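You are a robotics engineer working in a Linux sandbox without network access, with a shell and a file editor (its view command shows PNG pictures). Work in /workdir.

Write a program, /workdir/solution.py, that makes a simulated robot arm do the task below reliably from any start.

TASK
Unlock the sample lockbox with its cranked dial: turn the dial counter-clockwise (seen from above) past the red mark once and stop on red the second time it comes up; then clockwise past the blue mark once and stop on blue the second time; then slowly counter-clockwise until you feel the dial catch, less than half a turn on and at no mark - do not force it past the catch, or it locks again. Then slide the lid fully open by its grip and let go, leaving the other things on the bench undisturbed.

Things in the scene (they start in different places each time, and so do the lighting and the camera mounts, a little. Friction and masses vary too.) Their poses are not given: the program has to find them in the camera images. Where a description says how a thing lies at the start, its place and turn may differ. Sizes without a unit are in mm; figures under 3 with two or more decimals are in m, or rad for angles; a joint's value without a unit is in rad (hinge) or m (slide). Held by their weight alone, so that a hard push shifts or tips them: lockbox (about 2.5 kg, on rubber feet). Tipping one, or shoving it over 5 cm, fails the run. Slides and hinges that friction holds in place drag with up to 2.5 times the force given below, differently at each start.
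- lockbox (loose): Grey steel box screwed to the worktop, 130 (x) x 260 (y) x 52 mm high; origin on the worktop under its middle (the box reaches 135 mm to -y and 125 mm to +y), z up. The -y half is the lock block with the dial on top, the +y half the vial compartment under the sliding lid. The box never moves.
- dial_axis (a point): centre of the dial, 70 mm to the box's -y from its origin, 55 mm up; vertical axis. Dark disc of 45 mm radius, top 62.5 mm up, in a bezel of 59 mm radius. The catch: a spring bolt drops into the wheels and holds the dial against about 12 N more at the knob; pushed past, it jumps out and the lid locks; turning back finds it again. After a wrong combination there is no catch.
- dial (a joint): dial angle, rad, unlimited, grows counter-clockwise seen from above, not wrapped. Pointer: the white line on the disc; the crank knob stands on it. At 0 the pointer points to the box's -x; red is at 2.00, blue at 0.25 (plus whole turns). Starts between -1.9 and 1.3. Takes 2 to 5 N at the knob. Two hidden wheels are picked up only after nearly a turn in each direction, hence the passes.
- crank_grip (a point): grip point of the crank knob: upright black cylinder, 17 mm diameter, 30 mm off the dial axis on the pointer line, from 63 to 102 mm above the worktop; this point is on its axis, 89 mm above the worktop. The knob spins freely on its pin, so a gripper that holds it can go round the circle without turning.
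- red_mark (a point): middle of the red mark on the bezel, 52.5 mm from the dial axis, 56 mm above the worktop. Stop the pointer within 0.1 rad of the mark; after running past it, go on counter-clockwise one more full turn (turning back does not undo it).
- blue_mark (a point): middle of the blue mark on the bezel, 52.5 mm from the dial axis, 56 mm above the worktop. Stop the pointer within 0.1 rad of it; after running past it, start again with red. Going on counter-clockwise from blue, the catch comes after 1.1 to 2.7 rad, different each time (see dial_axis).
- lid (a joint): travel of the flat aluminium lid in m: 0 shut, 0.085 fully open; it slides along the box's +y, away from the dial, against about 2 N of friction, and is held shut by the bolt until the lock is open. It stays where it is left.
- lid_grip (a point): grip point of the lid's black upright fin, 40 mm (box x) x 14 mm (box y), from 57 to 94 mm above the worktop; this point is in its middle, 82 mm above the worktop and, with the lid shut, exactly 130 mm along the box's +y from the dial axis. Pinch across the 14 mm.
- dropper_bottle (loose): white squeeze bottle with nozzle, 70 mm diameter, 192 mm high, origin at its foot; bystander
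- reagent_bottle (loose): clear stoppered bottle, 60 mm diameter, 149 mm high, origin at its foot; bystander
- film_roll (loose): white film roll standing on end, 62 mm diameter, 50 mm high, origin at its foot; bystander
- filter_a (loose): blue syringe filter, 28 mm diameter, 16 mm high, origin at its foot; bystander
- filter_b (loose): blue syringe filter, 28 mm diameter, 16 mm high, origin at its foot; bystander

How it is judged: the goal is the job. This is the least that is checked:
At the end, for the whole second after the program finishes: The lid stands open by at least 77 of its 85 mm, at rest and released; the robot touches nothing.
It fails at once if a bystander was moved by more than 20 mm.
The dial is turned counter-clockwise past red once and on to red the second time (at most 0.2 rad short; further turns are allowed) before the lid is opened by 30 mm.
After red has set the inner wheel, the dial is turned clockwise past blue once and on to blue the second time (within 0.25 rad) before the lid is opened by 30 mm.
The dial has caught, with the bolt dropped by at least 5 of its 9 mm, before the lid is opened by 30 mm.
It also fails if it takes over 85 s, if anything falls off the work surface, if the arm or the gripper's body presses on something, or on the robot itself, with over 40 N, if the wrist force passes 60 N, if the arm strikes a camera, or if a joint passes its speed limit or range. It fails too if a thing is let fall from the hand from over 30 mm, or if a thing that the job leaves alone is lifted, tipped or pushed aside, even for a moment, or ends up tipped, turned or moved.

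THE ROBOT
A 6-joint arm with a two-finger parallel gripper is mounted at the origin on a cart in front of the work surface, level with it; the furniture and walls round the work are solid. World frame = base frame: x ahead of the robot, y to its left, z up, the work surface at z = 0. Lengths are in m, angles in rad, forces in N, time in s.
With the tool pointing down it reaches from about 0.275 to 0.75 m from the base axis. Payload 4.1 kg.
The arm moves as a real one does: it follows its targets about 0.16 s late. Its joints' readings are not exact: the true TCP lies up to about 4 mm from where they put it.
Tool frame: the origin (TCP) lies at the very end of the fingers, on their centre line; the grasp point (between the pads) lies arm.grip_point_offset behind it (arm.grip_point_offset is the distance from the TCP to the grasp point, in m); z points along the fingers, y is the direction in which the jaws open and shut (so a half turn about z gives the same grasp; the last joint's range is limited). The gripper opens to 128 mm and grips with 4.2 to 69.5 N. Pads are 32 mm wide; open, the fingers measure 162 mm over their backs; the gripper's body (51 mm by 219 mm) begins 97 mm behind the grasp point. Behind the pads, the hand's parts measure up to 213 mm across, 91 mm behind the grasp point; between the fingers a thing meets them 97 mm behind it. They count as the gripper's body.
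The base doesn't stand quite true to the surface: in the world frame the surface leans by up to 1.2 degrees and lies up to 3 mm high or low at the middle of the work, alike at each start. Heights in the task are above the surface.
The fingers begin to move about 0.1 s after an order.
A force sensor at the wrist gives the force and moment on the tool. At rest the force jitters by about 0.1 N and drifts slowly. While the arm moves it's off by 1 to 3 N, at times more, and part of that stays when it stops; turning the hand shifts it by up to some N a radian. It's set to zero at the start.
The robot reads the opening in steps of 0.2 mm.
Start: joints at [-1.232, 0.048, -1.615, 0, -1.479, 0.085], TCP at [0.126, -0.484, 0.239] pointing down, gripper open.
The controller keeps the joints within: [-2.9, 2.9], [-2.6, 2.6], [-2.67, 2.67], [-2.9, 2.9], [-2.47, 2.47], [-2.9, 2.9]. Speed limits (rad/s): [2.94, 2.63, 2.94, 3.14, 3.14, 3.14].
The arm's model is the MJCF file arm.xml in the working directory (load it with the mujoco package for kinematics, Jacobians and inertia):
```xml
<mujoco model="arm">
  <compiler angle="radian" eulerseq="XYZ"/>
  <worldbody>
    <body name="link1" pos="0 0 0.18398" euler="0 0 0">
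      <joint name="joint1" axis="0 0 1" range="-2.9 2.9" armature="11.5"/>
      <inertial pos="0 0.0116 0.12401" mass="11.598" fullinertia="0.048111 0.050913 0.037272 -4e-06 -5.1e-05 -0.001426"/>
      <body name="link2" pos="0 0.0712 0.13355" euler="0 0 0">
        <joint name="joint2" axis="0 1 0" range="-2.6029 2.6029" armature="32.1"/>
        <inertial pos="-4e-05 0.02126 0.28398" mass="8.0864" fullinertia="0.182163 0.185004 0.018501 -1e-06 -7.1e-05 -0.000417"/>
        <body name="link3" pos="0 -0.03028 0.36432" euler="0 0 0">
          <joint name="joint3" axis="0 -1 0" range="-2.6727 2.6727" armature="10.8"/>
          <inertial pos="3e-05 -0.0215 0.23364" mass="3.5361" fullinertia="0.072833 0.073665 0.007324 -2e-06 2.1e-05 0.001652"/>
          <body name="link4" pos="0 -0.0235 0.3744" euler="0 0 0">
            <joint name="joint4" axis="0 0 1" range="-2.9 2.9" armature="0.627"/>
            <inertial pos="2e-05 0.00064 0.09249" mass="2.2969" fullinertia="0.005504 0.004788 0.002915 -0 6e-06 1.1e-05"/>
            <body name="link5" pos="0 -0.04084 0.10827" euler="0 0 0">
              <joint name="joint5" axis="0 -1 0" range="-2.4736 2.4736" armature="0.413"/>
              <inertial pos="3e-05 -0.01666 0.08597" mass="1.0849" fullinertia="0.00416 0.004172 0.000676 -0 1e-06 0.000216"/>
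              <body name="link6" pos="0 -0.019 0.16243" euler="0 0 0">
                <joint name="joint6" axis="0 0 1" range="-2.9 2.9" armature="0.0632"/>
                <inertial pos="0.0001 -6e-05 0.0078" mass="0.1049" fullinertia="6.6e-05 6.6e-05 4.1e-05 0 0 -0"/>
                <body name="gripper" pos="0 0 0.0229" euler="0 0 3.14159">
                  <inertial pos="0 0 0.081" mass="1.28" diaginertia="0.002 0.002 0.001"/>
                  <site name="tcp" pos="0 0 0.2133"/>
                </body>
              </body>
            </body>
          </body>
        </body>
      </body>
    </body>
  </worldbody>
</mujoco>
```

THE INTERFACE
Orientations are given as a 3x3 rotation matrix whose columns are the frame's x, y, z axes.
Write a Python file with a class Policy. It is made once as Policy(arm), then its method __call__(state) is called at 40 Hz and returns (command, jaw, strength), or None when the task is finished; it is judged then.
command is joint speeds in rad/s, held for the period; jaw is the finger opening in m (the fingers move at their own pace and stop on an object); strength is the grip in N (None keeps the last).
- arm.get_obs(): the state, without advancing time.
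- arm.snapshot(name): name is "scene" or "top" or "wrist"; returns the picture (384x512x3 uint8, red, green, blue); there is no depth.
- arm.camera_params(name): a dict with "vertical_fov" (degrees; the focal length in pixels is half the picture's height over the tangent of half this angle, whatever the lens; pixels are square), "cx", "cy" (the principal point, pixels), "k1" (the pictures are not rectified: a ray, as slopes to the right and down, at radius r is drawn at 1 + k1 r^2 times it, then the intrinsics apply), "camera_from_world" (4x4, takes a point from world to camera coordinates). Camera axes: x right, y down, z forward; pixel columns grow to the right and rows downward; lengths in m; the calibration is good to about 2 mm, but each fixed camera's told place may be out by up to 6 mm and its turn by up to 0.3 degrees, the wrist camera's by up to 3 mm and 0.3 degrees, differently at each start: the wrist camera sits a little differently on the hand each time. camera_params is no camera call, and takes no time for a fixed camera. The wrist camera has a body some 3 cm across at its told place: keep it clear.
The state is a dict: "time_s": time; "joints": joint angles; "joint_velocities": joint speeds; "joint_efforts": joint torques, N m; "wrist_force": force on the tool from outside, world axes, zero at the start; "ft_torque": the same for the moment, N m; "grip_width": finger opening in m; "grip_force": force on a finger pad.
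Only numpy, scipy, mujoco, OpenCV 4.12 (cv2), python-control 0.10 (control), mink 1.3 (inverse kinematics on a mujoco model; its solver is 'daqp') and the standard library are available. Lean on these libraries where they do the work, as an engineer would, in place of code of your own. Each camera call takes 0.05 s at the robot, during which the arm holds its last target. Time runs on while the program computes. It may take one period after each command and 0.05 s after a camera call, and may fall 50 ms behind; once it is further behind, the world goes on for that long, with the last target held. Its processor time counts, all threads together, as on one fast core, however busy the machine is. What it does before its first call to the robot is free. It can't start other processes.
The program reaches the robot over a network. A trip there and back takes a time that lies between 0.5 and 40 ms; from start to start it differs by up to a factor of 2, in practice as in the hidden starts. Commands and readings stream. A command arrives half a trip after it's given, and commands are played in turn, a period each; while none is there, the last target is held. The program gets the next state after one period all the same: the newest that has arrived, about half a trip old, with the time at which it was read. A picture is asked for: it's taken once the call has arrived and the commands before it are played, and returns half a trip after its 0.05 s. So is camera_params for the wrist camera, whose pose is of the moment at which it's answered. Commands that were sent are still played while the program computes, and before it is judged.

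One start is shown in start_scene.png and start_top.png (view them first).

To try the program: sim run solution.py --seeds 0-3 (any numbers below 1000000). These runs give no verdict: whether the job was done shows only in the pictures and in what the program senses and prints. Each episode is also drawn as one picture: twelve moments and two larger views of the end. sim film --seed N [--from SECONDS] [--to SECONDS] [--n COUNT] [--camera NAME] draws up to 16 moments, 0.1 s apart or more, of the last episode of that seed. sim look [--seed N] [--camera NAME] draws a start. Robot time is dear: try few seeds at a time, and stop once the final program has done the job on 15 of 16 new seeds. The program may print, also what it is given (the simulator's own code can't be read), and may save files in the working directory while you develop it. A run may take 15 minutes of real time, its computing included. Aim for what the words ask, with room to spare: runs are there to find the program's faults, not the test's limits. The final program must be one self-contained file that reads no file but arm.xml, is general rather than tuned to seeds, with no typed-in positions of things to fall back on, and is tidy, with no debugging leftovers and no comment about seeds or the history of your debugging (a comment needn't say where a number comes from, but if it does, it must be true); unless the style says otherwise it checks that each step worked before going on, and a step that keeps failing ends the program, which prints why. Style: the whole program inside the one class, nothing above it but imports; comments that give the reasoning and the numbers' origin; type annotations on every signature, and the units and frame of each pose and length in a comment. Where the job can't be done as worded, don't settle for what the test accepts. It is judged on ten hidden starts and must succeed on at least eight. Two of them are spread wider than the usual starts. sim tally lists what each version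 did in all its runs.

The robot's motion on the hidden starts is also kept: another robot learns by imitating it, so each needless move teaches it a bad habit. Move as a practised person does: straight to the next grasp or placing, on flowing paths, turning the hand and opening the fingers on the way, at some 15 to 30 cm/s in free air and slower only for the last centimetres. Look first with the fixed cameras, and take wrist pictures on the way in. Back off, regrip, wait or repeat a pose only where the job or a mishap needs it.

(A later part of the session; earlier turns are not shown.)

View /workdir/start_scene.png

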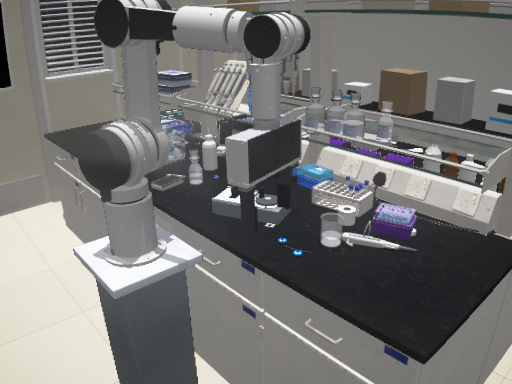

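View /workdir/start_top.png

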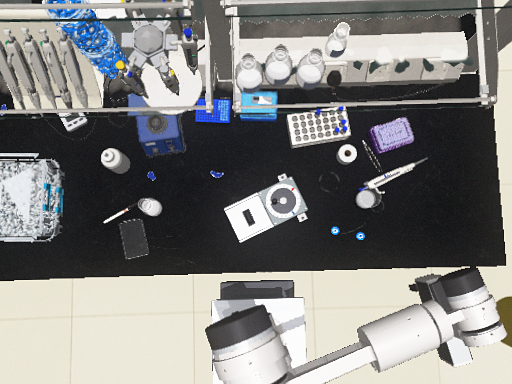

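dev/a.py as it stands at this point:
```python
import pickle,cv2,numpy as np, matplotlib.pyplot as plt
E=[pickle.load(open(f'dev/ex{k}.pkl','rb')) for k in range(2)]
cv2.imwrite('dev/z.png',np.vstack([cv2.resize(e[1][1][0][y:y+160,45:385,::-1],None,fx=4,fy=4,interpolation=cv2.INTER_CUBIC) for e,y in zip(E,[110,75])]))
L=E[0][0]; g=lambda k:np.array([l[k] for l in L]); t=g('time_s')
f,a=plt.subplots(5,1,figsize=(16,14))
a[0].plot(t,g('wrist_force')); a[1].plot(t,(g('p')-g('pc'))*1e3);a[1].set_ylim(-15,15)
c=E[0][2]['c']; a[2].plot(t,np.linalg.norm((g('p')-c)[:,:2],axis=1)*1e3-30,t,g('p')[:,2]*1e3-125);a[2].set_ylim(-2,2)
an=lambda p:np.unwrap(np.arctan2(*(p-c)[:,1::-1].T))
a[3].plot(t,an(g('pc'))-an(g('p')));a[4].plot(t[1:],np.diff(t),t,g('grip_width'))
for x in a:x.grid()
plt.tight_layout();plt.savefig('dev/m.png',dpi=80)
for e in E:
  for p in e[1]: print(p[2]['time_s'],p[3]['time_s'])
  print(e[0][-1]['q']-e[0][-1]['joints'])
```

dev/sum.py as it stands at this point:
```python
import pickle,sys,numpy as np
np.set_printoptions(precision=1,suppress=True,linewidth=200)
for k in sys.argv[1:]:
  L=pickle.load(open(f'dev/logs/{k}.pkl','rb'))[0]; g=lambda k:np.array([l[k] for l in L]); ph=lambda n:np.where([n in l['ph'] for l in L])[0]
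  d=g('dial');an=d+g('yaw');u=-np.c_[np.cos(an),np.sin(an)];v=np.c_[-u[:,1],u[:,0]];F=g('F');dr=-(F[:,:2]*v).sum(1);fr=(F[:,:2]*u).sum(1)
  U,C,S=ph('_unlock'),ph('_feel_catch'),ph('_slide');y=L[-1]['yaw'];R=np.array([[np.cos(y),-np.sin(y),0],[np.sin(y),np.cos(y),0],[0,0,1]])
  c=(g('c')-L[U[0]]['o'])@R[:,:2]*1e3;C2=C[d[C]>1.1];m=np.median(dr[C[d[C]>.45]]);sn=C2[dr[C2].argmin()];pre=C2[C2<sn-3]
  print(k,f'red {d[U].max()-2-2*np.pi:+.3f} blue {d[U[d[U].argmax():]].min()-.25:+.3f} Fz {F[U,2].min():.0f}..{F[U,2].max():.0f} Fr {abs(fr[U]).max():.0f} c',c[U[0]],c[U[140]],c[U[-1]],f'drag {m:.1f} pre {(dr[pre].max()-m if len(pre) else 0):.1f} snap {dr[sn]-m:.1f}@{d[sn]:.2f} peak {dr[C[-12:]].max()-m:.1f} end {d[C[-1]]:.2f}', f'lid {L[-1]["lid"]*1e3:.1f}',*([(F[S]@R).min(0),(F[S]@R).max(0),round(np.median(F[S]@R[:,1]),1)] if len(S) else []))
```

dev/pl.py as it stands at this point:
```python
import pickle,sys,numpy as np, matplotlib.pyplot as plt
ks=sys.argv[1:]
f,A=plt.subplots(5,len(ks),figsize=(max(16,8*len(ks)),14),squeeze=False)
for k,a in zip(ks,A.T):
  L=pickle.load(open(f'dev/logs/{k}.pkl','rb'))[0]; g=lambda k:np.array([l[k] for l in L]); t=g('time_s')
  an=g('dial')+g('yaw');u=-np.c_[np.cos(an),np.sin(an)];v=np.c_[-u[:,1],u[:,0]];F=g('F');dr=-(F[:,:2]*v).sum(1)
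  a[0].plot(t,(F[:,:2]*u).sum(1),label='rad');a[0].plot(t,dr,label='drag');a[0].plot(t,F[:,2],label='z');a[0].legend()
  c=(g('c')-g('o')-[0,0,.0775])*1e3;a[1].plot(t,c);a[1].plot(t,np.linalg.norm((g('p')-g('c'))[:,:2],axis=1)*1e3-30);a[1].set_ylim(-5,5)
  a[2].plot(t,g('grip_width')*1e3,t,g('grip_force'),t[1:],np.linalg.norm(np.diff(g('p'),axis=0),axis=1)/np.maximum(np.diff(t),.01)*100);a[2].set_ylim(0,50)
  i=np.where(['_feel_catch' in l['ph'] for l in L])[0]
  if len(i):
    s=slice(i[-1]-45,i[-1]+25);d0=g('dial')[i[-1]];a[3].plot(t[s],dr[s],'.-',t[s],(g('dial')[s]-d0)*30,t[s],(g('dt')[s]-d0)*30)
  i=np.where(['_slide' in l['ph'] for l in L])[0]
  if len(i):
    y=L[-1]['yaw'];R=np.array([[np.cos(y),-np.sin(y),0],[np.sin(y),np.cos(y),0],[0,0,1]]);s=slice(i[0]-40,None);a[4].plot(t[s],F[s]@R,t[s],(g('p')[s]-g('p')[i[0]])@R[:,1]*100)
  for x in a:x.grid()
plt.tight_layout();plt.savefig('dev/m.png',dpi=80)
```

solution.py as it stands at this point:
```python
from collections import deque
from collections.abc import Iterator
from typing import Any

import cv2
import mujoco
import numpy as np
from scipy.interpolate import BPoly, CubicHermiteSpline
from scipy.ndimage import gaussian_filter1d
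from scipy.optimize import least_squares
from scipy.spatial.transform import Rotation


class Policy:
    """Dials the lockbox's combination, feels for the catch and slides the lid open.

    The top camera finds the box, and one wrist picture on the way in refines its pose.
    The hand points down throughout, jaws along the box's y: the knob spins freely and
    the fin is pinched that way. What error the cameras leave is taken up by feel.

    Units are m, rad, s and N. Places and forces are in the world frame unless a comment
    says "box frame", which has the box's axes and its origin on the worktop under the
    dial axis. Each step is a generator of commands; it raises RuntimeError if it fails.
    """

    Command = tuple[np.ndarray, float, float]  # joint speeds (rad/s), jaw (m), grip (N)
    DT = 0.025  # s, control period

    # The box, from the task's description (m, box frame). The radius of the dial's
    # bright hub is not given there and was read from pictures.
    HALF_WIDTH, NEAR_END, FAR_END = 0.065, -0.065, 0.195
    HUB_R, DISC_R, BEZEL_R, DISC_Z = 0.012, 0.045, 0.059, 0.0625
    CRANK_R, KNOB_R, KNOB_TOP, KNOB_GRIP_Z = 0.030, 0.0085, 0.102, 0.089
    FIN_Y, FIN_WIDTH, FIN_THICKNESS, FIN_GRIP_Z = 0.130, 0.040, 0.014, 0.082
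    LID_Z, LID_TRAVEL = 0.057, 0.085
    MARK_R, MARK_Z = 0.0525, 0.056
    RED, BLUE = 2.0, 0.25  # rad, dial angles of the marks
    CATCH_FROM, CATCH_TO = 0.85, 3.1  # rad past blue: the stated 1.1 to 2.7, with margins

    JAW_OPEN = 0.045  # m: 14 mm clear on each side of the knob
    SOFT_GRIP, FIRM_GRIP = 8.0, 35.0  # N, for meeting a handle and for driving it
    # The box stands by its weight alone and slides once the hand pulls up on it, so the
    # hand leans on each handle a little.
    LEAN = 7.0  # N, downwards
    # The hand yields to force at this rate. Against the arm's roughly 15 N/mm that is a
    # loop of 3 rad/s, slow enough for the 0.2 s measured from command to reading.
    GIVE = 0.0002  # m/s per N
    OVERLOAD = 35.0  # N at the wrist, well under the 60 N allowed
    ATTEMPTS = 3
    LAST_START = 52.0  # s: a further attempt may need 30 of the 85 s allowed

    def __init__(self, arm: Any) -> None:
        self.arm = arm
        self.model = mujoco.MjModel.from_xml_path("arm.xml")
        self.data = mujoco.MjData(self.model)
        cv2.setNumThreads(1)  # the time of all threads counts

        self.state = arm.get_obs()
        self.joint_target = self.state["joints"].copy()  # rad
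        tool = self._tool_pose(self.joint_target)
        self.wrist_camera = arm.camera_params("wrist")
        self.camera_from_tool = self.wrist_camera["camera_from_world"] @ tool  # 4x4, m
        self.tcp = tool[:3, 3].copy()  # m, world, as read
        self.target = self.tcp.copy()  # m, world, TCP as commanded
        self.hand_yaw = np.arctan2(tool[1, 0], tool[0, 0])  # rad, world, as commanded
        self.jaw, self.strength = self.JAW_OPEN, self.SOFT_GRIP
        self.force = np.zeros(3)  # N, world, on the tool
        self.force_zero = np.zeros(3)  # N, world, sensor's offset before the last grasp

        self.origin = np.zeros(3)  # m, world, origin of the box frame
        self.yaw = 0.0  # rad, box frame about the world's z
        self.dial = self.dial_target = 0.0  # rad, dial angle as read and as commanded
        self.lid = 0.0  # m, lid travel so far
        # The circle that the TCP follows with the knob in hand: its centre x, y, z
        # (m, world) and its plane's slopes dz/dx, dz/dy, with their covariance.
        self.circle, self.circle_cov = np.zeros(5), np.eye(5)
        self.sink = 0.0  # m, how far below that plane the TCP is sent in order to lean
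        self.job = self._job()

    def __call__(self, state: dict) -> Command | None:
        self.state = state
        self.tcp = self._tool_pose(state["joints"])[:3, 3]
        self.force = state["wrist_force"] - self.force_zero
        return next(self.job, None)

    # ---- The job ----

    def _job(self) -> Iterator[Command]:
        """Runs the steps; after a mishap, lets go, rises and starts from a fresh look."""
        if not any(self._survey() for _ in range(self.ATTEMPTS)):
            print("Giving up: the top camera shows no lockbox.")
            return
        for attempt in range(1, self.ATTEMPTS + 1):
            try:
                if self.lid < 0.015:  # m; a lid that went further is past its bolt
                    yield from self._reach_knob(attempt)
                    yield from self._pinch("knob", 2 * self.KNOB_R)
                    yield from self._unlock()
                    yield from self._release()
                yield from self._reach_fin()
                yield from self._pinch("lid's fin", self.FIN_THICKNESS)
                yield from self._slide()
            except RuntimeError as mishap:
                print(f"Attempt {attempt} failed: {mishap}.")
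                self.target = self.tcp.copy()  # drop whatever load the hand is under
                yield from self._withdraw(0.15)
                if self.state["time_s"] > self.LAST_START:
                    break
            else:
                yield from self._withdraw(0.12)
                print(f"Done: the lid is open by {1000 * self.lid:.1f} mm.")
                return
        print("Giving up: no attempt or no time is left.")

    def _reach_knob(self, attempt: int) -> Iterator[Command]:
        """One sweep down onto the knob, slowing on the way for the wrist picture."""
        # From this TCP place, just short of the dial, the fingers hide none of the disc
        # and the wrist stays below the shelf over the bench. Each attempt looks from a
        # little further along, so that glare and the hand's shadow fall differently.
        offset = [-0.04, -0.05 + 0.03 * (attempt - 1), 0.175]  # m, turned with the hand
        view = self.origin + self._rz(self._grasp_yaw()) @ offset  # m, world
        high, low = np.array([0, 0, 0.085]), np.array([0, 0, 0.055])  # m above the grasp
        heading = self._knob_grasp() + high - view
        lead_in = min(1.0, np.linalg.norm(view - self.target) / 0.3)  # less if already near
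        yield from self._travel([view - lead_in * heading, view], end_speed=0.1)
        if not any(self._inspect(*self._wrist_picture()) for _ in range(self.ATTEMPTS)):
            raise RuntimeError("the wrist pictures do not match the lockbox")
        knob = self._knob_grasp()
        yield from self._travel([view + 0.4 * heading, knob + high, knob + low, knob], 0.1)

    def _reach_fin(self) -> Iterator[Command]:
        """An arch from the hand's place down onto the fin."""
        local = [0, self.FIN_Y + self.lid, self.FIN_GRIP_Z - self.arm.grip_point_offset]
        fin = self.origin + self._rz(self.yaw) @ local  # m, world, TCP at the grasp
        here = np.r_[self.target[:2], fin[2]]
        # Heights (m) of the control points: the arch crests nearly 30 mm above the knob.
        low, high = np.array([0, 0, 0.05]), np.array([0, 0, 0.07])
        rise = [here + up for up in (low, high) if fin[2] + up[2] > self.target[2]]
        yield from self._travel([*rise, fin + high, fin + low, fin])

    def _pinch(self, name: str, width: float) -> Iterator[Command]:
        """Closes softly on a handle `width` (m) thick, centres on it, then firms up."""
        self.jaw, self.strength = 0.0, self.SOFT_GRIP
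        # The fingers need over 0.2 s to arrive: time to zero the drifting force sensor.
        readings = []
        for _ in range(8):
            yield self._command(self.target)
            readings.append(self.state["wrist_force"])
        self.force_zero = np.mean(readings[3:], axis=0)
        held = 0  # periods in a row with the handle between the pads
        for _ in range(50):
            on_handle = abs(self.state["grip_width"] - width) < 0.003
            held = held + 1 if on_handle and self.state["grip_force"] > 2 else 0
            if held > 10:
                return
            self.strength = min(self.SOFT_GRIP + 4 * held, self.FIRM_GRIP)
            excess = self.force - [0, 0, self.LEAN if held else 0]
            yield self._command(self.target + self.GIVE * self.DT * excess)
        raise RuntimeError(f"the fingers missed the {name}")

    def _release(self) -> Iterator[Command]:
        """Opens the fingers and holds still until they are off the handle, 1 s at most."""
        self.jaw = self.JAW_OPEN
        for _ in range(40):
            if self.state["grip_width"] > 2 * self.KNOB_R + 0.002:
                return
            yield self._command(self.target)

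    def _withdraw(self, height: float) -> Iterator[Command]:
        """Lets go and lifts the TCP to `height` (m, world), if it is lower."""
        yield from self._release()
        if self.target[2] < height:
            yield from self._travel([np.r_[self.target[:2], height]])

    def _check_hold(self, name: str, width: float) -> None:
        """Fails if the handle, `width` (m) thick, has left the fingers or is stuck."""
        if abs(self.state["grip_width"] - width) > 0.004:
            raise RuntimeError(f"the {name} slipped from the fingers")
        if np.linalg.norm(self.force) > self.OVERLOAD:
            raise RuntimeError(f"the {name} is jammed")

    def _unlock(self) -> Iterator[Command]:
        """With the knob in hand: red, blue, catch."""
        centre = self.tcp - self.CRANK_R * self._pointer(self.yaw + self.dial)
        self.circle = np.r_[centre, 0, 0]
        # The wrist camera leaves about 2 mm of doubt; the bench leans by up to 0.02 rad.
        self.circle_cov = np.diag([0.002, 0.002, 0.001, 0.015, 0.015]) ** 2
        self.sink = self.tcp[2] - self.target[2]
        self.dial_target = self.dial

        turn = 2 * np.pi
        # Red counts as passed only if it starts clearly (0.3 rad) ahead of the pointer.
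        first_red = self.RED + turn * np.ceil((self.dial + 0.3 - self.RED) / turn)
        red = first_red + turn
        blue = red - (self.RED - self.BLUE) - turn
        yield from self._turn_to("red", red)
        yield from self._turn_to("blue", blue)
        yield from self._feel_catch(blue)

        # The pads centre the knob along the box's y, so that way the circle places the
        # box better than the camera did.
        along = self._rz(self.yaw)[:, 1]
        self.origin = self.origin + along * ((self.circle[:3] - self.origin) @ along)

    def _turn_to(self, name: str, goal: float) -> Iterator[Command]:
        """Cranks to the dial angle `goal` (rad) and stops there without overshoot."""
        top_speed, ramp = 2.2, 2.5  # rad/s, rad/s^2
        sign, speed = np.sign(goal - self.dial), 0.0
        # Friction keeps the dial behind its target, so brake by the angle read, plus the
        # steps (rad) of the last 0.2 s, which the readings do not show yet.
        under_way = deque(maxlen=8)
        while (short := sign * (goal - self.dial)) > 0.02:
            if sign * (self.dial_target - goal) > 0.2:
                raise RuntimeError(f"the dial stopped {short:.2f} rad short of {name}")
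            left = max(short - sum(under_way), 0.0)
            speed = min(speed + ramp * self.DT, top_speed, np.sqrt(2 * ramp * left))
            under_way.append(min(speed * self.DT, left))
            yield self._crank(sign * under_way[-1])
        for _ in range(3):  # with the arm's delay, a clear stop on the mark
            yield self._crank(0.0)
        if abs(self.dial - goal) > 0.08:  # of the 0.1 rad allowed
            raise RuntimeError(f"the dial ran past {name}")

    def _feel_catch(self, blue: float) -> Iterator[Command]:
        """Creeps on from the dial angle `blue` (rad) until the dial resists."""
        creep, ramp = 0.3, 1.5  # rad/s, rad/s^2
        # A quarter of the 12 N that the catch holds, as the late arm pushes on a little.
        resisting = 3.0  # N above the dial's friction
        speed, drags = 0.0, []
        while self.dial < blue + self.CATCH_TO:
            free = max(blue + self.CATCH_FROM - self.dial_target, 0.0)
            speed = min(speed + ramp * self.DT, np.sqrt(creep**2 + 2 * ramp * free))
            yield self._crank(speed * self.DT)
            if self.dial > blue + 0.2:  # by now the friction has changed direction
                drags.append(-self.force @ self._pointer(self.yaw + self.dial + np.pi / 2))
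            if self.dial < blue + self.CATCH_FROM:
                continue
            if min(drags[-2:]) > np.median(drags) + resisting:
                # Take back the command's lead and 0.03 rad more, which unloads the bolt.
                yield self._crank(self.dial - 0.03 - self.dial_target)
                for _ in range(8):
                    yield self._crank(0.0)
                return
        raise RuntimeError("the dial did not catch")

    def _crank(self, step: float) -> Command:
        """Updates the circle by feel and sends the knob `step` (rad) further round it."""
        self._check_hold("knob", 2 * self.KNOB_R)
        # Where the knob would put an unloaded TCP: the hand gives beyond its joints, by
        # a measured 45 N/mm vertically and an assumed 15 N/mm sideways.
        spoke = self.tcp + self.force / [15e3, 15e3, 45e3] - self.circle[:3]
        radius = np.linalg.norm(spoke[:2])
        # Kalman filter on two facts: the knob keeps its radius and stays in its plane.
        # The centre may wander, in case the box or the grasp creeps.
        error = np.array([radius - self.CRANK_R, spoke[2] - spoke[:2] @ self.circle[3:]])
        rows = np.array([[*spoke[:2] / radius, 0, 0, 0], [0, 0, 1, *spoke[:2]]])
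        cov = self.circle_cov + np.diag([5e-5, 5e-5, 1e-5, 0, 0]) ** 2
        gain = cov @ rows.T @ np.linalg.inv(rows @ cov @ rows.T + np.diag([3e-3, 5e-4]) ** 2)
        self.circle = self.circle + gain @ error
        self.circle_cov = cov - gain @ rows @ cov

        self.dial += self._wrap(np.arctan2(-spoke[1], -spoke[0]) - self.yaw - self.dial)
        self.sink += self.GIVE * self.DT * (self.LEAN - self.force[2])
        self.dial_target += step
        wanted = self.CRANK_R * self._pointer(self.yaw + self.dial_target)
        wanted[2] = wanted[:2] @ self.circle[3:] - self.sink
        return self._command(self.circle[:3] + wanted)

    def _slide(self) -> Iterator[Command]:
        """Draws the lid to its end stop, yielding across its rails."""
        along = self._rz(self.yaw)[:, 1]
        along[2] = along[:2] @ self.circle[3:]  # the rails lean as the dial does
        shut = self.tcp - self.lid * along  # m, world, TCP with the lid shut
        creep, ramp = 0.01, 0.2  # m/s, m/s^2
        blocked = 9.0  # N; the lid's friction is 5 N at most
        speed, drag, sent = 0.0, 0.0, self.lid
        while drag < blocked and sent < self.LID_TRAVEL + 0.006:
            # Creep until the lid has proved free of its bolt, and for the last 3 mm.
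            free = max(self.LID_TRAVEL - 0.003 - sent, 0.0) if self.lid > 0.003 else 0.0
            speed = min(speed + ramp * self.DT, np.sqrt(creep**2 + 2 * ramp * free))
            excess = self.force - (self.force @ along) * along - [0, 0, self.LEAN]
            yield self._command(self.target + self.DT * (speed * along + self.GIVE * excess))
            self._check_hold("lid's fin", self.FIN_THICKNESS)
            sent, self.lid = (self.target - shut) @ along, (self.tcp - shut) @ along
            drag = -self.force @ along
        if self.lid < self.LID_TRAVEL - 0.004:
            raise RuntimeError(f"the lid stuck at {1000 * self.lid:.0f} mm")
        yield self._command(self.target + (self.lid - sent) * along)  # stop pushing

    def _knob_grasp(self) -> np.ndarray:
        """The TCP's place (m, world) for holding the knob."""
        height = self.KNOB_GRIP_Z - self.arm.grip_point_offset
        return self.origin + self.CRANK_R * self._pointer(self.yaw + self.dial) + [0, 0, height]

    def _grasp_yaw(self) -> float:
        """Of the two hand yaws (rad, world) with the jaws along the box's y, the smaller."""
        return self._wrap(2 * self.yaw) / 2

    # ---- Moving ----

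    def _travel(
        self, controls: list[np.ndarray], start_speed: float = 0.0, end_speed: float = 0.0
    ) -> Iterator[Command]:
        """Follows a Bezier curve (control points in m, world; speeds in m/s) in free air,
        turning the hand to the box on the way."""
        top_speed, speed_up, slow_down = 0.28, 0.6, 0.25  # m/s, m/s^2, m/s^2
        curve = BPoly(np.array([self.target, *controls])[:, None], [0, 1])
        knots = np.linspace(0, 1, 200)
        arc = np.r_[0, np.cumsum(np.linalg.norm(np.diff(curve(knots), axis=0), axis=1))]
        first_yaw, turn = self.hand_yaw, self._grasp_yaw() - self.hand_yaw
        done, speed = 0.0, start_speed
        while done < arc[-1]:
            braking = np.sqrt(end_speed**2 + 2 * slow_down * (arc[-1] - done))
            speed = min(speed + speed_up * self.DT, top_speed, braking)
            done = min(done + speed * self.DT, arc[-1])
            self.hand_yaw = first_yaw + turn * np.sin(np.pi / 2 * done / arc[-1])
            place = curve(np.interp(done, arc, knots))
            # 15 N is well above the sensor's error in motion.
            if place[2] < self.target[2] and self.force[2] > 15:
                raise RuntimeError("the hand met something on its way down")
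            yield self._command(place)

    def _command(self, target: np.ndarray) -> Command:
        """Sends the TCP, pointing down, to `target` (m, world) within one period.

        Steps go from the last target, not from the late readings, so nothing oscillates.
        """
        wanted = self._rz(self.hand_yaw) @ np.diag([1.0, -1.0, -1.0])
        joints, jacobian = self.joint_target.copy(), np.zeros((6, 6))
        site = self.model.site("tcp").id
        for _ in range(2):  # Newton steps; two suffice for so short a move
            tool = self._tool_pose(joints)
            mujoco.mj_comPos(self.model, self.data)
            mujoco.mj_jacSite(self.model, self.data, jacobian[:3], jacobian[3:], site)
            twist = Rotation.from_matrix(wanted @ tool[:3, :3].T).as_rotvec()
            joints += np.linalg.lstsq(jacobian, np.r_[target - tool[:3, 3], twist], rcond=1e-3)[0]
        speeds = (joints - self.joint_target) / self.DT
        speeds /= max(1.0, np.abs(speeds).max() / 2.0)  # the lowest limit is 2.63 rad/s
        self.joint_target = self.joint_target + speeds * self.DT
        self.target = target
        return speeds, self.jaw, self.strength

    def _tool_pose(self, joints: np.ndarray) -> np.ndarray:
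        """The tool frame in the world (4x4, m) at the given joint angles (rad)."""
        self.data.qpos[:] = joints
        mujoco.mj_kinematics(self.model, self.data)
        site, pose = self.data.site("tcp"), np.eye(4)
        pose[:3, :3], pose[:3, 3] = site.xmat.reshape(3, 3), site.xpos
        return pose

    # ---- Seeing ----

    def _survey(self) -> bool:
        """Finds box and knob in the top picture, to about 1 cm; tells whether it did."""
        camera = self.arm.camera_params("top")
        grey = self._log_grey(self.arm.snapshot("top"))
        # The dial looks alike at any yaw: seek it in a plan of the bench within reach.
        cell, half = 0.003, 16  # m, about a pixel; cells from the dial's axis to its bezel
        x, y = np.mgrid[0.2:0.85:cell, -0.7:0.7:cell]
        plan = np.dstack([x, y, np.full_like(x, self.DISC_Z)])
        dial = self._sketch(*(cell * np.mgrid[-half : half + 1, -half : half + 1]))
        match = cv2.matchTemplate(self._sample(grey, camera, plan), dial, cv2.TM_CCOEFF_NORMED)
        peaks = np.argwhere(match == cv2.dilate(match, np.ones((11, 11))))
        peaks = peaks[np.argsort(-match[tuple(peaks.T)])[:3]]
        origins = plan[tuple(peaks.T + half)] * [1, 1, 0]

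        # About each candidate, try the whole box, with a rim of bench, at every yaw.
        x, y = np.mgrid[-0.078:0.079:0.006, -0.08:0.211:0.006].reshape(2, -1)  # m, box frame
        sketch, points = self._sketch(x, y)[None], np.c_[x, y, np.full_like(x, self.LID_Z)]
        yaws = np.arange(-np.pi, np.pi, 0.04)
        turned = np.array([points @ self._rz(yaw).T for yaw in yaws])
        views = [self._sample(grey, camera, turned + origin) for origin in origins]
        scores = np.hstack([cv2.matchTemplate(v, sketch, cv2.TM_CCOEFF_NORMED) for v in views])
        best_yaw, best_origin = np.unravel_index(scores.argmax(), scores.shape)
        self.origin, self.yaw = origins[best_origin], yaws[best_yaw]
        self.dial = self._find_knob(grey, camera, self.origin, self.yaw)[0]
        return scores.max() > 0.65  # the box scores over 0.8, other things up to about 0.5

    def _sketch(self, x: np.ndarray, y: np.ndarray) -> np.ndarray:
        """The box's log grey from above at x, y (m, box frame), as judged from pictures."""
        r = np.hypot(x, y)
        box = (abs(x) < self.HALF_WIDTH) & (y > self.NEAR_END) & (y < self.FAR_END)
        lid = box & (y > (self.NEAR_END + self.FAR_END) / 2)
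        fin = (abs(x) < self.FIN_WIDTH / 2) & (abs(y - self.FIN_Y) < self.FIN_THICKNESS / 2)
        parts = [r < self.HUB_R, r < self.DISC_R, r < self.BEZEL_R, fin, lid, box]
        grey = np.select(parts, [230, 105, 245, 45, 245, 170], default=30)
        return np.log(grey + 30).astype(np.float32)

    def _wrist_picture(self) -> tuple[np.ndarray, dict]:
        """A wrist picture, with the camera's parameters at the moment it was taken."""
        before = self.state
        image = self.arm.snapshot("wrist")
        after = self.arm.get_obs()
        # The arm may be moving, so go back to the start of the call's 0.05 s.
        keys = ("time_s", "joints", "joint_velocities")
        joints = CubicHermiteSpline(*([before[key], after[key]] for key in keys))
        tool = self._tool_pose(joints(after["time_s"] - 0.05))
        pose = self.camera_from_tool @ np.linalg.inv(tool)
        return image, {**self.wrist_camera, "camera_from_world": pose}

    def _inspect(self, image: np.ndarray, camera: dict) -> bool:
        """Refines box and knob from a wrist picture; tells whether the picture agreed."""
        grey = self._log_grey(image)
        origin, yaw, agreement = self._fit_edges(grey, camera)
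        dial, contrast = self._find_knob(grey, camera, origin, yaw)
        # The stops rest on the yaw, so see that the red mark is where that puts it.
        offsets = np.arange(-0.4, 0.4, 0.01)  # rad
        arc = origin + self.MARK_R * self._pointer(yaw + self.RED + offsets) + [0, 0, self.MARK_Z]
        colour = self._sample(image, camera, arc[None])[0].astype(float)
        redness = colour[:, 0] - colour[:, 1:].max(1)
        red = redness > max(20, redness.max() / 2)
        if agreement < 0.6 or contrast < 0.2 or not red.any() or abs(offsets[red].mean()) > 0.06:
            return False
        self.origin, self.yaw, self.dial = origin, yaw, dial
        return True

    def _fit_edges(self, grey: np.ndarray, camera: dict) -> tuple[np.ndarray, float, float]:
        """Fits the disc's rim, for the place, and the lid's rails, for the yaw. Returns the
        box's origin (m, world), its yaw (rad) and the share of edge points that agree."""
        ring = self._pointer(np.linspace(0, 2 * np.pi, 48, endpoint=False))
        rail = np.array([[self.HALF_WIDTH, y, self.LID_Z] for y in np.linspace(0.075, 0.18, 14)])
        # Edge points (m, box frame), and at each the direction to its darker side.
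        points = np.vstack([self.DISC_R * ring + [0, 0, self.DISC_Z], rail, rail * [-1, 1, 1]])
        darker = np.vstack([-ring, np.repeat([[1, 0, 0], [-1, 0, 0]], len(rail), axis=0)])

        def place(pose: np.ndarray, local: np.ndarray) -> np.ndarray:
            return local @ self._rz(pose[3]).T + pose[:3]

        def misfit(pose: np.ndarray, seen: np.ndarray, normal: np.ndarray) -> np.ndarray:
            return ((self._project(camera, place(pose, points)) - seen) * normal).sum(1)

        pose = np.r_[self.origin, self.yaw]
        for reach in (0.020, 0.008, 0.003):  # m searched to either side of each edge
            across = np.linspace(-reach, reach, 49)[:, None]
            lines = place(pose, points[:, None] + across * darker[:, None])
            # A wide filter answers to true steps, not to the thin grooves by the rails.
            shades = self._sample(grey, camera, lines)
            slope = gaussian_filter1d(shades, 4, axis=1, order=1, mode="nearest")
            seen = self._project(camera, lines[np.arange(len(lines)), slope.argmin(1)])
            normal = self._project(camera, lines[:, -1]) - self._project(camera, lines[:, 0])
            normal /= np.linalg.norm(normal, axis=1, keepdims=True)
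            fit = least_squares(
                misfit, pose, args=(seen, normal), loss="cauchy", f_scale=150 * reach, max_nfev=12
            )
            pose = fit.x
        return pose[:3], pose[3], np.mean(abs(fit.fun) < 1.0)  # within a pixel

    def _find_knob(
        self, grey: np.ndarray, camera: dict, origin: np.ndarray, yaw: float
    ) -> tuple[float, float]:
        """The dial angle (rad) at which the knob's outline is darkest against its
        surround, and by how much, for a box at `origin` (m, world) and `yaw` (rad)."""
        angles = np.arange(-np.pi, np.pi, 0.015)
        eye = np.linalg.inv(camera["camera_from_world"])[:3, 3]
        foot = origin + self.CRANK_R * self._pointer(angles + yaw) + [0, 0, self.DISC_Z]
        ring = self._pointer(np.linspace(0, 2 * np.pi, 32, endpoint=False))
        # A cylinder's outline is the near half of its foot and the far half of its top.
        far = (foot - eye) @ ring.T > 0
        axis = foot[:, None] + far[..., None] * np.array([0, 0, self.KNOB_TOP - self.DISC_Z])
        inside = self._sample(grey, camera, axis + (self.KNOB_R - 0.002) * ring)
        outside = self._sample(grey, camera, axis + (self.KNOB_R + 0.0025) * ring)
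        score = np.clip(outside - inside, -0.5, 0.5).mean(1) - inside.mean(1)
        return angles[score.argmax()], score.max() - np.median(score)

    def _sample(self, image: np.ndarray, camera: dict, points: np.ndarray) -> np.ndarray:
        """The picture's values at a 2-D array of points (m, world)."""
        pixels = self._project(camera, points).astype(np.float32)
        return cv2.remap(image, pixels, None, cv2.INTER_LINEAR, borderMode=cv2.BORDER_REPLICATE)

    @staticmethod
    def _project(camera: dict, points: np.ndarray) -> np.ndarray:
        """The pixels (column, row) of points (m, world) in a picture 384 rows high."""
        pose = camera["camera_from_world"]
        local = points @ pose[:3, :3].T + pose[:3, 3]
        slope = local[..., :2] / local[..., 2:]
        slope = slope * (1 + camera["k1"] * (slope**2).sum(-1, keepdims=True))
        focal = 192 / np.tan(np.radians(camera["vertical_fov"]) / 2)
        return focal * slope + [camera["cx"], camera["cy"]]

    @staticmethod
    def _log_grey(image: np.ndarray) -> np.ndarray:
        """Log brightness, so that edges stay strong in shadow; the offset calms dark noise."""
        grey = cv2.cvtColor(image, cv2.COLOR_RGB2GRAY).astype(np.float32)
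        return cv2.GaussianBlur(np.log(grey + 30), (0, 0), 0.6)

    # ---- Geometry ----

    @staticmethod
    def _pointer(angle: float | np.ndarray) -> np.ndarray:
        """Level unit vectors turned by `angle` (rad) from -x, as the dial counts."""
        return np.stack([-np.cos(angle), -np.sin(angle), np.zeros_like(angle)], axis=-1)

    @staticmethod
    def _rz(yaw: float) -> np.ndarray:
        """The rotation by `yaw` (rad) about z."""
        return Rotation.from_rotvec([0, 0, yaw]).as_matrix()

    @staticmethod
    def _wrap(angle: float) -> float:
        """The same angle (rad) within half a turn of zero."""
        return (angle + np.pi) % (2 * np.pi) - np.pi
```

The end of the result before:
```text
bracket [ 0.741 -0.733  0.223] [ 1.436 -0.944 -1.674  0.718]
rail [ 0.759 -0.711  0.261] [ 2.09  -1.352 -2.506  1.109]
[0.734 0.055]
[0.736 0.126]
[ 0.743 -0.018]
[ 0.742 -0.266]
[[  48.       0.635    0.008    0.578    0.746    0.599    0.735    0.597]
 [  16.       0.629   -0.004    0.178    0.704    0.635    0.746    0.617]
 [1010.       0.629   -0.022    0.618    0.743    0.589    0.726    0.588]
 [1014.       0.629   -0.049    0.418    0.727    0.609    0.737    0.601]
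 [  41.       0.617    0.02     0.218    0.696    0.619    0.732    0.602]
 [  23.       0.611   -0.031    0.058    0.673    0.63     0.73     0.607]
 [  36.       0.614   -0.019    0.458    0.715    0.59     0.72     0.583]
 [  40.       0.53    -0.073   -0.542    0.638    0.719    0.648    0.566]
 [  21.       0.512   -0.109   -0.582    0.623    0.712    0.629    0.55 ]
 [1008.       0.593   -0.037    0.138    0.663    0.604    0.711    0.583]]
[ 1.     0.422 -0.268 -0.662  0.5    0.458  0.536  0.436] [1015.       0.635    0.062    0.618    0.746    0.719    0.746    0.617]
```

```bash
cd /workdir; python - <<'E'
s=open('solution.py').read()
def R(a,b):
    global s
    assert s.count(a)==1,a
    s=s.replace(a,b)
R('''    The hand points down throughout, jaws along the box's y: the knob spins freely and
    the fin is pinched that way. What error the cameras leave is taken up by feel.
''','''    The hand points down, jaws along the box's y: the knob spins freely and the fin is
    pinched that way. Only near the shelf does it tilt back or turn, to keep clear.
    What error the cameras leave is taken up by feel.
''')
R('''    JAW_OPEN =''','''    # The bench's low shelf, triangulated from the two fixed cameras, begins at x = 0.735 m,
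    # 0.22 m up, level with the gripper's body. The hand keeps 20 mm short of it.
    HAND_LIMIT_X = 0.715  # m, world

    JAW_OPEN =''')
R('''        self.hand_yaw = np.arctan2(tool[1, 0], tool[0, 0])  # rad, world, as commanded
''','''        # The hand's yaw in the world and its backward tilt (rad), as commanded.
        self.posture = np.array([np.arctan2(tool[1, 0], tool[0, 0]), 0.0])
''')
a=s.index('        # From this TCP place');b=s.index('    def _pinch')
s=s[:a]+'''        # The knob is round, so the hand may also turn from the box's yaw to the shelf's.
        yaws = np.linspace(self._grasp_yaw(), 0, 11)
        posture = self._choose_posture(self.origin[0] + self.CRANK_R, yaws)
        # From this TCP place, just short of the dial and more so for a tilted hand, the
        # fingers hide none of the disc. Each attempt looks from a little further along,
        # so that glare and the hand's shadow fall differently.
        offset = [-0.04 - 0.11 * posture[1], -0.05 + 0.03 * (attempt - 1), 0.175]
        view = self.origin + self._rz(posture[0]) @ offset  # m, world
        high, low = np.array([0, 0, 0.085]), np.array([0, 0, 0.055])  # m above the grasp
        heading = self._grasp(self._knob(), posture) + high - view
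        lead_in = min(1.0, np.linalg.norm(view - self.target) / 0.3)  # less if already near
        yield from self._travel([view - lead_in * heading, view], posture, end_speed=0.1)
        if not any(self._inspect(*self._wrist_picture()) for _ in range(self.ATTEMPTS)):
            raise RuntimeError("the wrist pictures do not match the lockbox")
        knob = self._grasp(self._knob(), posture)
        path = [view + 0.4 * heading, knob + high, knob + low, knob]
        yield from self._travel(path, posture, start_speed=0.1)

    def _reach_fin(self) -> Iterator[Command]:
        """An arch from the hand's place down onto the fin."""
        farthest = max(self._fin(0.0)[0], self._fin(self.LID_TRAVEL)[0])
        posture = self._choose_posture(farthest, np.array([self._grasp_yaw()]))
        fin = self._grasp(self._fin(self.lid), posture)
        here = np.r_[self.target[:2], fin[2]]
        # Heights (m) of the control points: the arch crests nearly 30 mm above the knob.
        low, high = np.array([0, 0, 0.05]), np.array([0, 0, 0.07])
        rise = [here + up for up in (low, high) if fin[2] + up[2] > self.target[2]]
        yield from self._travel([*rise, fin + high, fin + low, fin], posture)

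'''+s[b:]
R('[np.r_[self.target[:2], height]])','[np.r_[self.target[:2], height]], self.posture)')
R('''        # The pads centre the knob along the box's y, so that way the circle places the
        # box better than the camera did.
        along = self._rz(self.yaw)[:, 1]
''','''        # The pads centre the knob along the jaws' travel, so that way the circle places
        # the box better than the camera did.
        along = self._orientation(self.posture)[:, 1]
''')
a=s.index('    def _knob_grasp');b=s.index('    def _grasp_yaw')
s=s[:a]+'''    # ---- Grasps ----

    def _knob(self) -> np.ndarray:
        """The knob's grip point (m, world)."""
        spoke = self.CRANK_R * self._pointer(self.yaw + self.dial)
        return self.origin + spoke + [0, 0, self.KNOB_GRIP_Z]

    def _fin(self, lid: float) -> np.ndarray:
        """The fin's grip point (m, world) with the lid open by `lid` (m)."""
        return self.origin + self._rz(self.yaw) @ [0, self.FIN_Y + lid, self.FIN_GRIP_Z]

    def _grasp(self, point: np.ndarray, posture: np.ndarray) -> np.ndarray:
        """The TCP's place (m, world) for holding a grip point (m, world) in a posture."""
        dip = 0.016 * np.sin(posture[1])  # m, of the corner of a tilted 32 mm pad
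        return point + self.arm.grip_point_offset * self._orientation(posture)[:, 2] + [0, 0, dip]

'''+s[b:]
R('''    # ---- Moving ----
''','''    def _choose_posture(self, farthest: float, yaws: np.ndarray) -> np.ndarray:
        """The posture nearest to upright at the first of `yaws` (rad, world) that clears
        the shelf while the TCP goes out to x = `farthest` (m, world).

        Tilting about the jaws' axis leaves the pads flat against either handle.
        """
        postures = np.array([[yaw, tilt] for yaw in yaws for tilt in np.linspace(0, 0.45, 16)])
        # The hand's foremost points (m, tool frame): the edges of its 51 by 219 mm body at
        # the shelf's height, and the camera, whose own radius is allowed for by the shelf's
        # rail at that height standing 20 mm further back.
        camera = np.linalg.inv(self.camera_from_tool)[:3, 3]
        points = np.array([[0.0255, 0.1095, -0.135], [0.0255, -0.1095, -0.135], camera])
        front = farthest + (self._orientation(postures)[:, 0] @ points.T).max(1)
        intrusion = np.maximum(front - self.HAND_LIMIT_X, 0.0)
        awkwardness = np.hypot(postures[:, 0] - yaws[0], 2 * postures[:, 1])
        return postures[np.lexsort([awkwardness, intrusion])[0]]

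    # ---- Moving ----
''')
R('''        self, controls: list[np.ndarray], start_speed: float = 0.0, end_speed: float = 0.0
''','''        self,
        controls: list[np.ndarray],
        posture: np.ndarray,
        start_speed: float = 0.0,
        end_speed: float = 0.0,
''')
R('turning the hand to the box on the way','turning the hand to `posture` (yaw and tilt, rad) on the way')
R('first_yaw, turn = self.hand_yaw, self._grasp_yaw() - self.hand_yaw','first, turn = self.posture, posture - self.posture')
R('self.hand_yaw = first_yaw + turn * np.sin(np.pi / 2 * done / arc[-1])','self.posture = first + turn * np.sin(np.pi / 2 * done / arc[-1]) ** 2')
R('Sends the TCP, pointing down, to','Sends the TCP, in the present posture, to')
R('self._rz(self.hand_yaw) @ np.diag([1.0, -1.0, -1.0])','self._orientation(self.posture)')
R('''    # ---- Geometry ----
''','''    # ---- Geometry ----

    @staticmethod
    def _orientation(posture: np.ndarray) -> np.ndarray:
        """The tool's axes in the world for one or more postures (yaw and tilt, rad)."""
        turn = Rotation.from_euler("ZY", posture * [1, -1]).as_matrix()
        return turn @ np.diag([1.0, -1.0, -1.0])
''')
open('solution.py','w').write(s)
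E
cat >> dev/wrap.py <<'E'
    def _choose_posture(s,f,y):
        r=super()._choose_posture(f,y);print('posture',round(f,3),round(y[0],2),r.round(2));return r
E
cat solution.py dev/wrap.py > dev/t.py; awk 'length>100' solution.py; sim run dev/t.py --seeds 1010,16,40; python dev/sum.py 8 9 10
# strongest tilts, as a start nearer the shelf would demand
sed 's/HAND_LIMIT_X = 0.715/HAND_LIMIT_X = 0.645/' dev/t.py > dev/fault.py; sim run dev/fault.py --seeds 48,21; python dev/sum.py 11 12; python dev/pl.py 11 12
```

View /workdir/dev/m.png

```text
seed 1010: ran (25.67 s)
  peaks (forces smoothed over 0.04 s; joint_speed as a share of its limit): {'wrist_N': 15.53, 'joint_speed': 0.22}
  printed:
    posture 0.653 0.62 [0.43 0.06]
    posture 0.548 0.65 [0.65 0.  ]
    Done: the lid is open by 85.2 mm.
    log 9
seed 16: ran (24.6 s)
  peaks (forces smoothed over 0.04 s; joint_speed as a share of its limit): {'wrist_N': 15.14, 'joint_speed': 0.21}
  printed:
    posture 0.653 0.18 [0.18 0.06]
    posture 0.598 0.19 [0.19 0.  ]
    Done: the lid is open by 85.3 mm.
    log 8
seed 40: ran (26.36 s)
  peaks (forces smoothed over 0.04 s; joint_speed as a share of its limit): {'wrist_N': 16.41, 'joint_speed': 0.23}
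  printed:
    posture 0.545 -0.54 [-0.54  0.  ]
    posture 0.633 -0.54 [-0.54  0.  ]
    Done: the lid is open by 85.2 mm.
    log 10
seed 16 drawn, picture: /workdir/pics/film_30_16.png
seed 40 drawn, picture: /workdir/pics/film_30_40.png
seed 1010 drawn, picture: /workdir/pics/film_30_1010.png
3 run
8 red +0.002 blue -0.018 Fz -2..14 Fr 9 c [ 1.6 -0.4] [1.4 0.5] [1.2 0.6] drag 1.6 pre 0.7 snap -15.2@1.48 peak 5.8 end 1.70 lid 85.3 [-1.5 -9.7  4.5] [2.2 0.6 9.2] -2.2
9 red +0.003 blue -0.020 Fz -2..14 Fr 9 c [ 1.5 -0.6] [0.6 0.4] [0.4 0.3] drag 1.9 pre 0.6 snap -14.6@1.87 peak 5.0 end 2.13 lid 85.2 [-1.8 -9.9  1.1] [5.8 2.3 9.6] -3.2
10 red +0.008 blue -0.010 Fz -4..14 Fr 11 c [0.8 0.2] [ 1.4 -2.3] [ 1.3 -2.5] drag 3.1 pre 0.9 snap -12.4@2.20 peak 5.2 end 2.45 lid 85.2 [-1.5 -9.3  4.3] [ 3.9 -1.3 12.6] -2.6
seed 48: ran (26.45 s)
  peaks (forces smoothed over 0.04 s; joint_speed as a share of its limit): {'wrist_N': 18.3, 'joint_speed': 0.32}
  printed:
    posture 0.662 0.58 [0.12 0.45]
    posture 0.559 0.6 [0.6 0. ]
    Done: the lid is open by 85.3 mm.
    log 12
seed 21: ran (27.62 s, 0.05 s of it while the program computed)
  peaks (forces smoothed over 0.04 s; joint_speed as a share of its limit): {'wrist_N': 18.13, 'joint_speed': 0.35}
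  printed:
    posture 0.545 -0.58 [-0.58  0.  ]
    posture 0.625 -0.57 [-0.57  0.45]
    Done: the lid is open by 85.3 mm.
    log 11
seed 21 drawn, picture: /workdir/pics/film_32_21.png
seed 48 drawn, picture: /workdir/pics/film_32_48.png
2 run
11 red +0.009 blue -0.021 Fz -2..13 Fr 8 c [0.9 0.4] [0.8 1.4] [0.7 1.2] drag 1.9 pre 0.9 snap -13.7@2.49 peak 5.2 end 2.77 lid 85.3 [-1.7 -9.5  4.4] [ 5.4  1.8 14.5] -3.9
12 red +0.009 blue -0.017 Fz -1..16 Fr 10 c [ 5.  -3.1] [ 4.8 -3.5] [ 4.7 -3.5] drag 3.4 pre 1.0 snap -12.2@1.93 peak 5.6 end 2.21 lid 85.3 [ -4.  -11.2   2.9] [-0.1  3.8 10.4] -3.7
```

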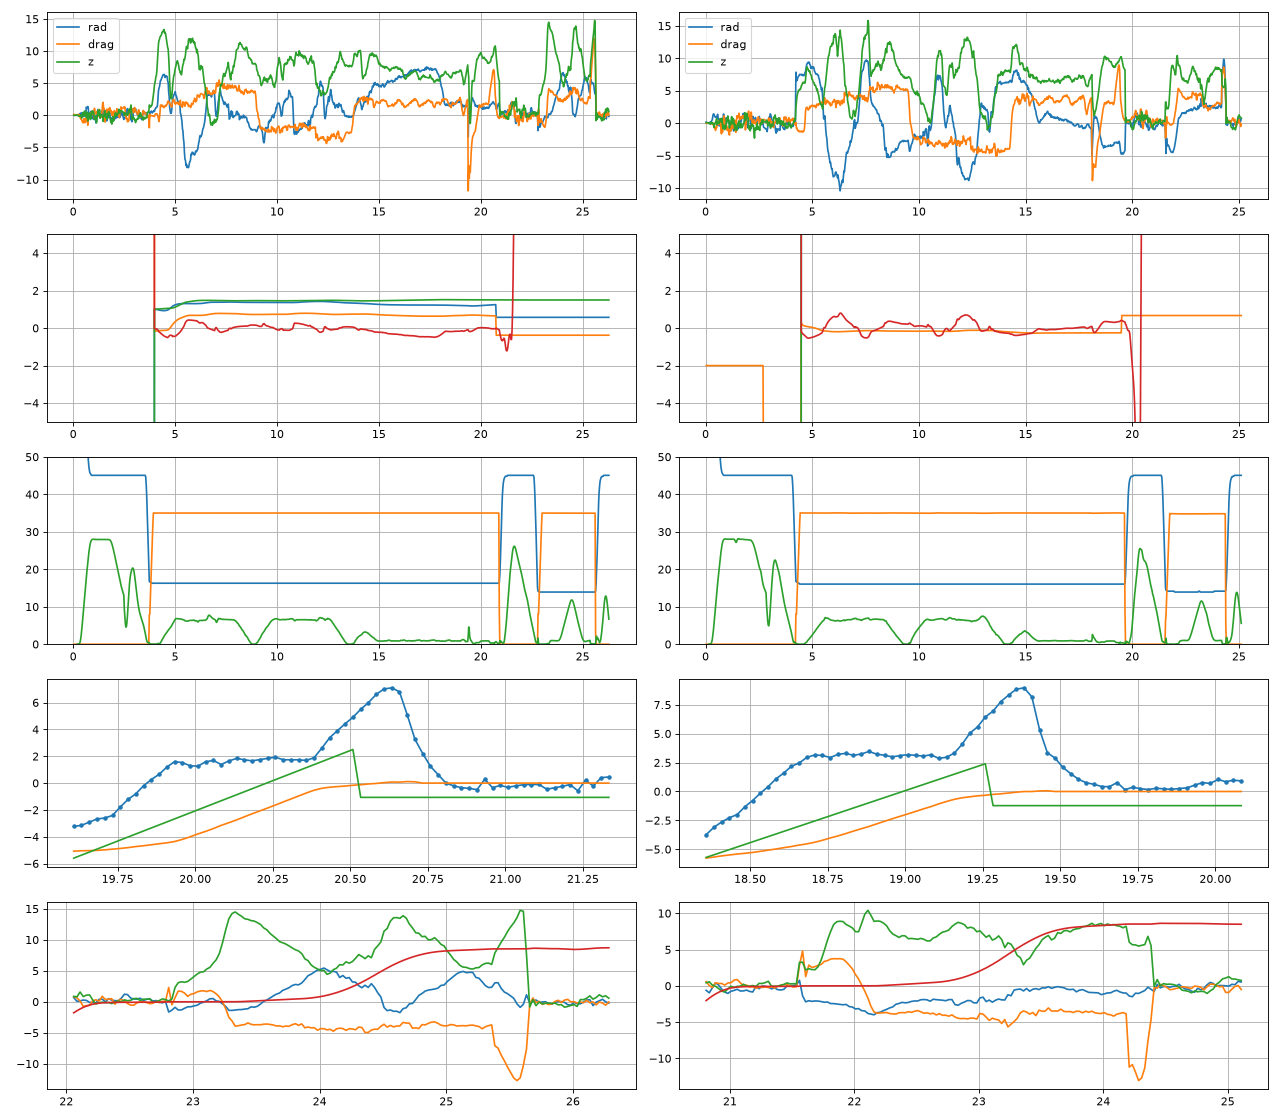

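```bash
cd /workdir; for r in 2000-2003 2004-2007 2008-2011 2012-2015; do sim run solution.py --seeds $r > dev/out.txt; grep -v 'drawn\|printed' dev/out.txt | sed 's/(forces.*limit)//'; grep -qi 'fail\|giving\|error' dev/out.txt && break; done; sim tally | tail -3
python - <<'E'
import cv2,glob,numpy as np
W=[cv2.resize(cv2.imread(glob.glob(f'pics/film_*_{s}.png')[0])[675:1030,:600],None,fx=.7,fy=.7) for s in range(2000,2016)]
cv2.imwrite('dev/m.png',np.vstack([np.hstack(W[i*4:i*4+4]) for i in range(4)]))
E
grep -n -i 'seed\|dbg\|hand_yaw\|print' solution.py
```

View /workdir/dev/m.png

```text
seed 2000: ran (26.8 s)
  peaks : {'wrist_N': 16.0, 'joint_speed': 0.21}
    Done: the lid is open by 85.2 mm.
seed 2001: ran (25.02 s)
  peaks : {'wrist_N': 17.59, 'joint_speed': 0.31}
    Done: the lid is open by 85.2 mm.
seed 2002: ran (27.56 s)
  peaks : {'wrist_N': 14.34, 'joint_speed': 0.25}
    Done: the lid is open by 85.3 mm.
seed 2003: ran (26.68 s)
  peaks : {'wrist_N': 13.19, 'joint_speed': 0.22}
    Done: the lid is open by 85.3 mm.
4 run
seed 2004: ran (25.65 s)
  peaks : {'wrist_N': 15.75, 'joint_speed': 0.32}
    Done: the lid is open by 85.3 mm.
seed 2005: ran (25.82 s)
  peaks : {'wrist_N': 23.26, 'joint_speed': 0.24}
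    Done: the lid is open by 85.3 mm.
seed 2006: ran (26.98 s, 0.05 s of it while the program computed)
  peaks : {'wrist_N': 16.61, 'joint_speed': 0.23}
    Done: the lid is open by 85.3 mm.
seed 2007: ran (28.2 s)
  peaks : {'wrist_N': 18.05, 'joint_speed': 0.31}
    Done: the lid is open by 85.3 mm.
4 run
seed 2008: ran (24.47 s)
  peaks : {'wrist_N': 15.48, 'joint_speed': 0.22}
    Done: the lid is open by 85.3 mm.
seed 2009: ran (27.22 s)
  peaks : {'wrist_N': 14.73, 'joint_speed': 0.22}
    Done: the lid is open by 85.4 mm.
seed 2010: ran (23.57 s)
  peaks : {'wrist_N': 13.53, 'joint_speed': 0.21}
    Done: the lid is open by 85.3 mm.
seed 2011: ran (23.82 s)
  peaks : {'wrist_N': 14.41, 'joint_speed': 0.22}
    Done: the lid is open by 85.4 mm.
4 run
seed 2012: ran (25.22 s)
  peaks : {'wrist_N': 15.08, 'joint_speed': 0.22}
    Done: the lid is open by 85.1 mm.
seed 2013: ran (27.57 s)
  peaks : {'wrist_N': 14.72, 'joint_speed': 0.22}
    Done: the lid is open by 85.3 mm.
seed 2014: ran (24.52 s)
  peaks : {'wrist_N': 14.19, 'joint_speed': 0.22}
    Done: the lid is open by 85.3 mm.
seed 2015: ran (25.35 s)
  peaks : {'wrist_N': 16.46, 'joint_speed': 0.3}
    Done: the lid is open by 85.2 mm.
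4 run
version 8, dev/t.py: 3 runs, on seeds 16,40,1010; peak wrist force 16 N, highest fall 0 mm, largest shift of a thing to be left alone 0 mm
version 9, dev/fault.py: 2 runs, on seeds 21,48; peak wrist force 18 N, highest fall 0 mm, largest shift of a thing to be left alone 0 mm
version 10, solution.py as it stands: 16 runs, on seeds 2000-2015; peak wrist force 23 N, highest fall 0 mm, largest shift of a thing to be left alone 0 mm
97:            print("Giving up: the top camera shows no lockbox.")
110:                print(f"Attempt {attempt} failed: {mishap}.")
117:                print(f"Done: the lid is open by {1000 * self.lid:.1f} mm.")
119:        print("Giving up: no attempt or no time is left.")
```

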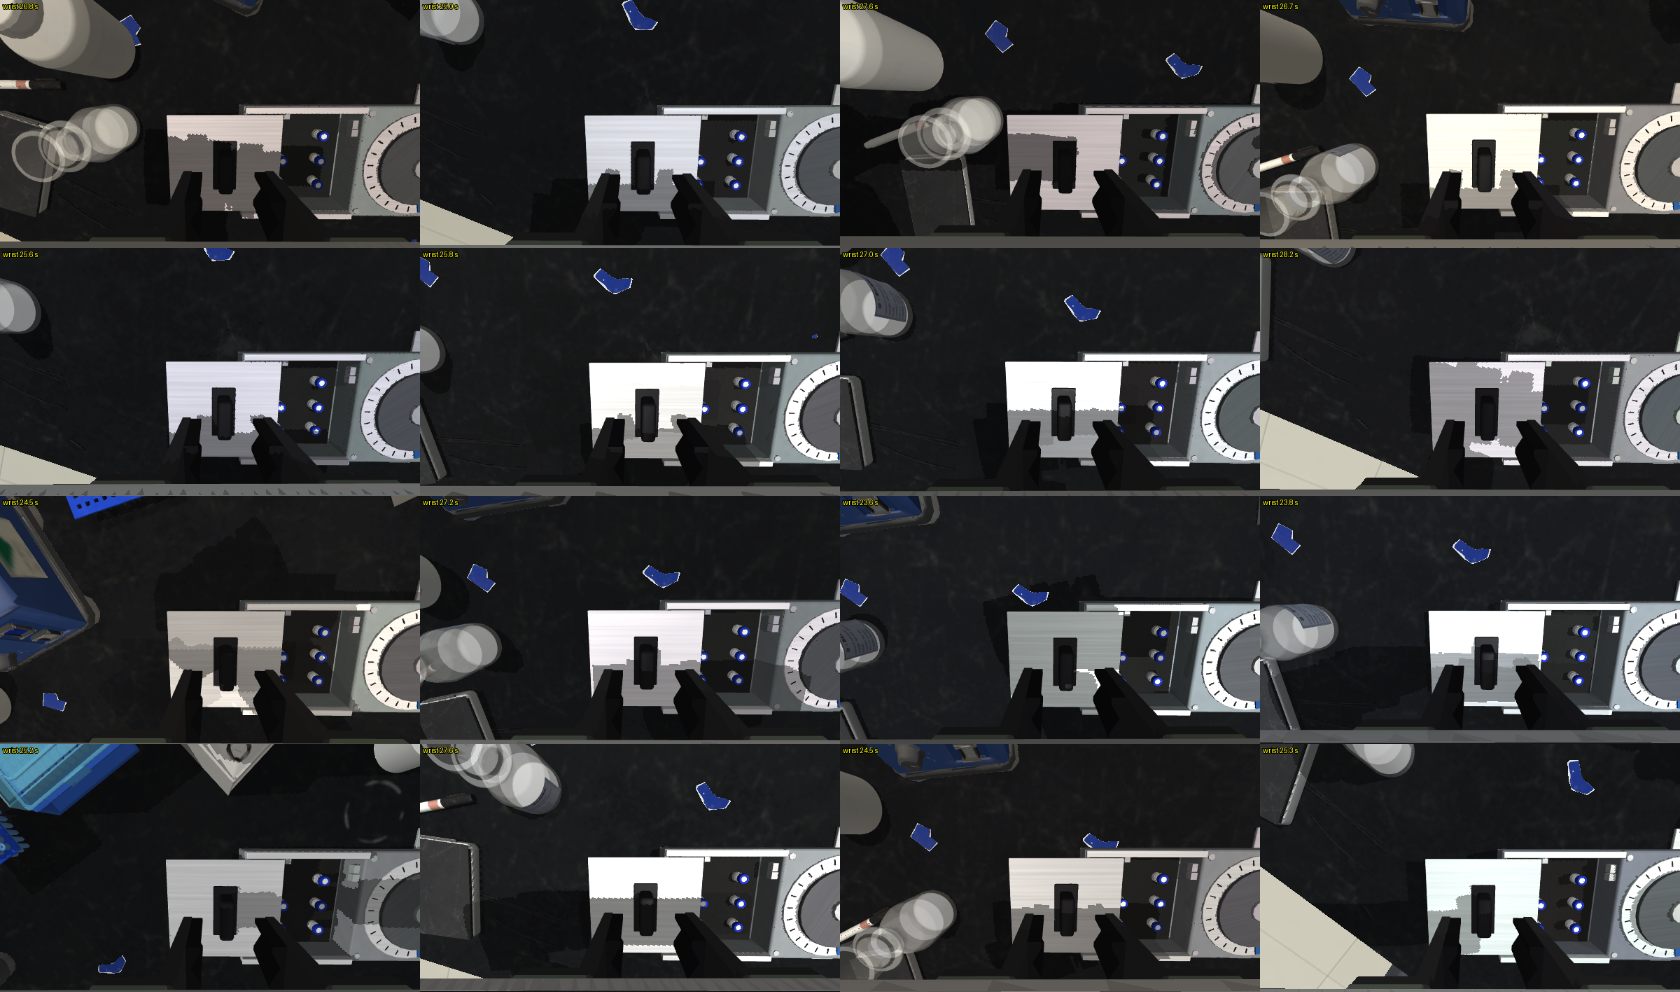

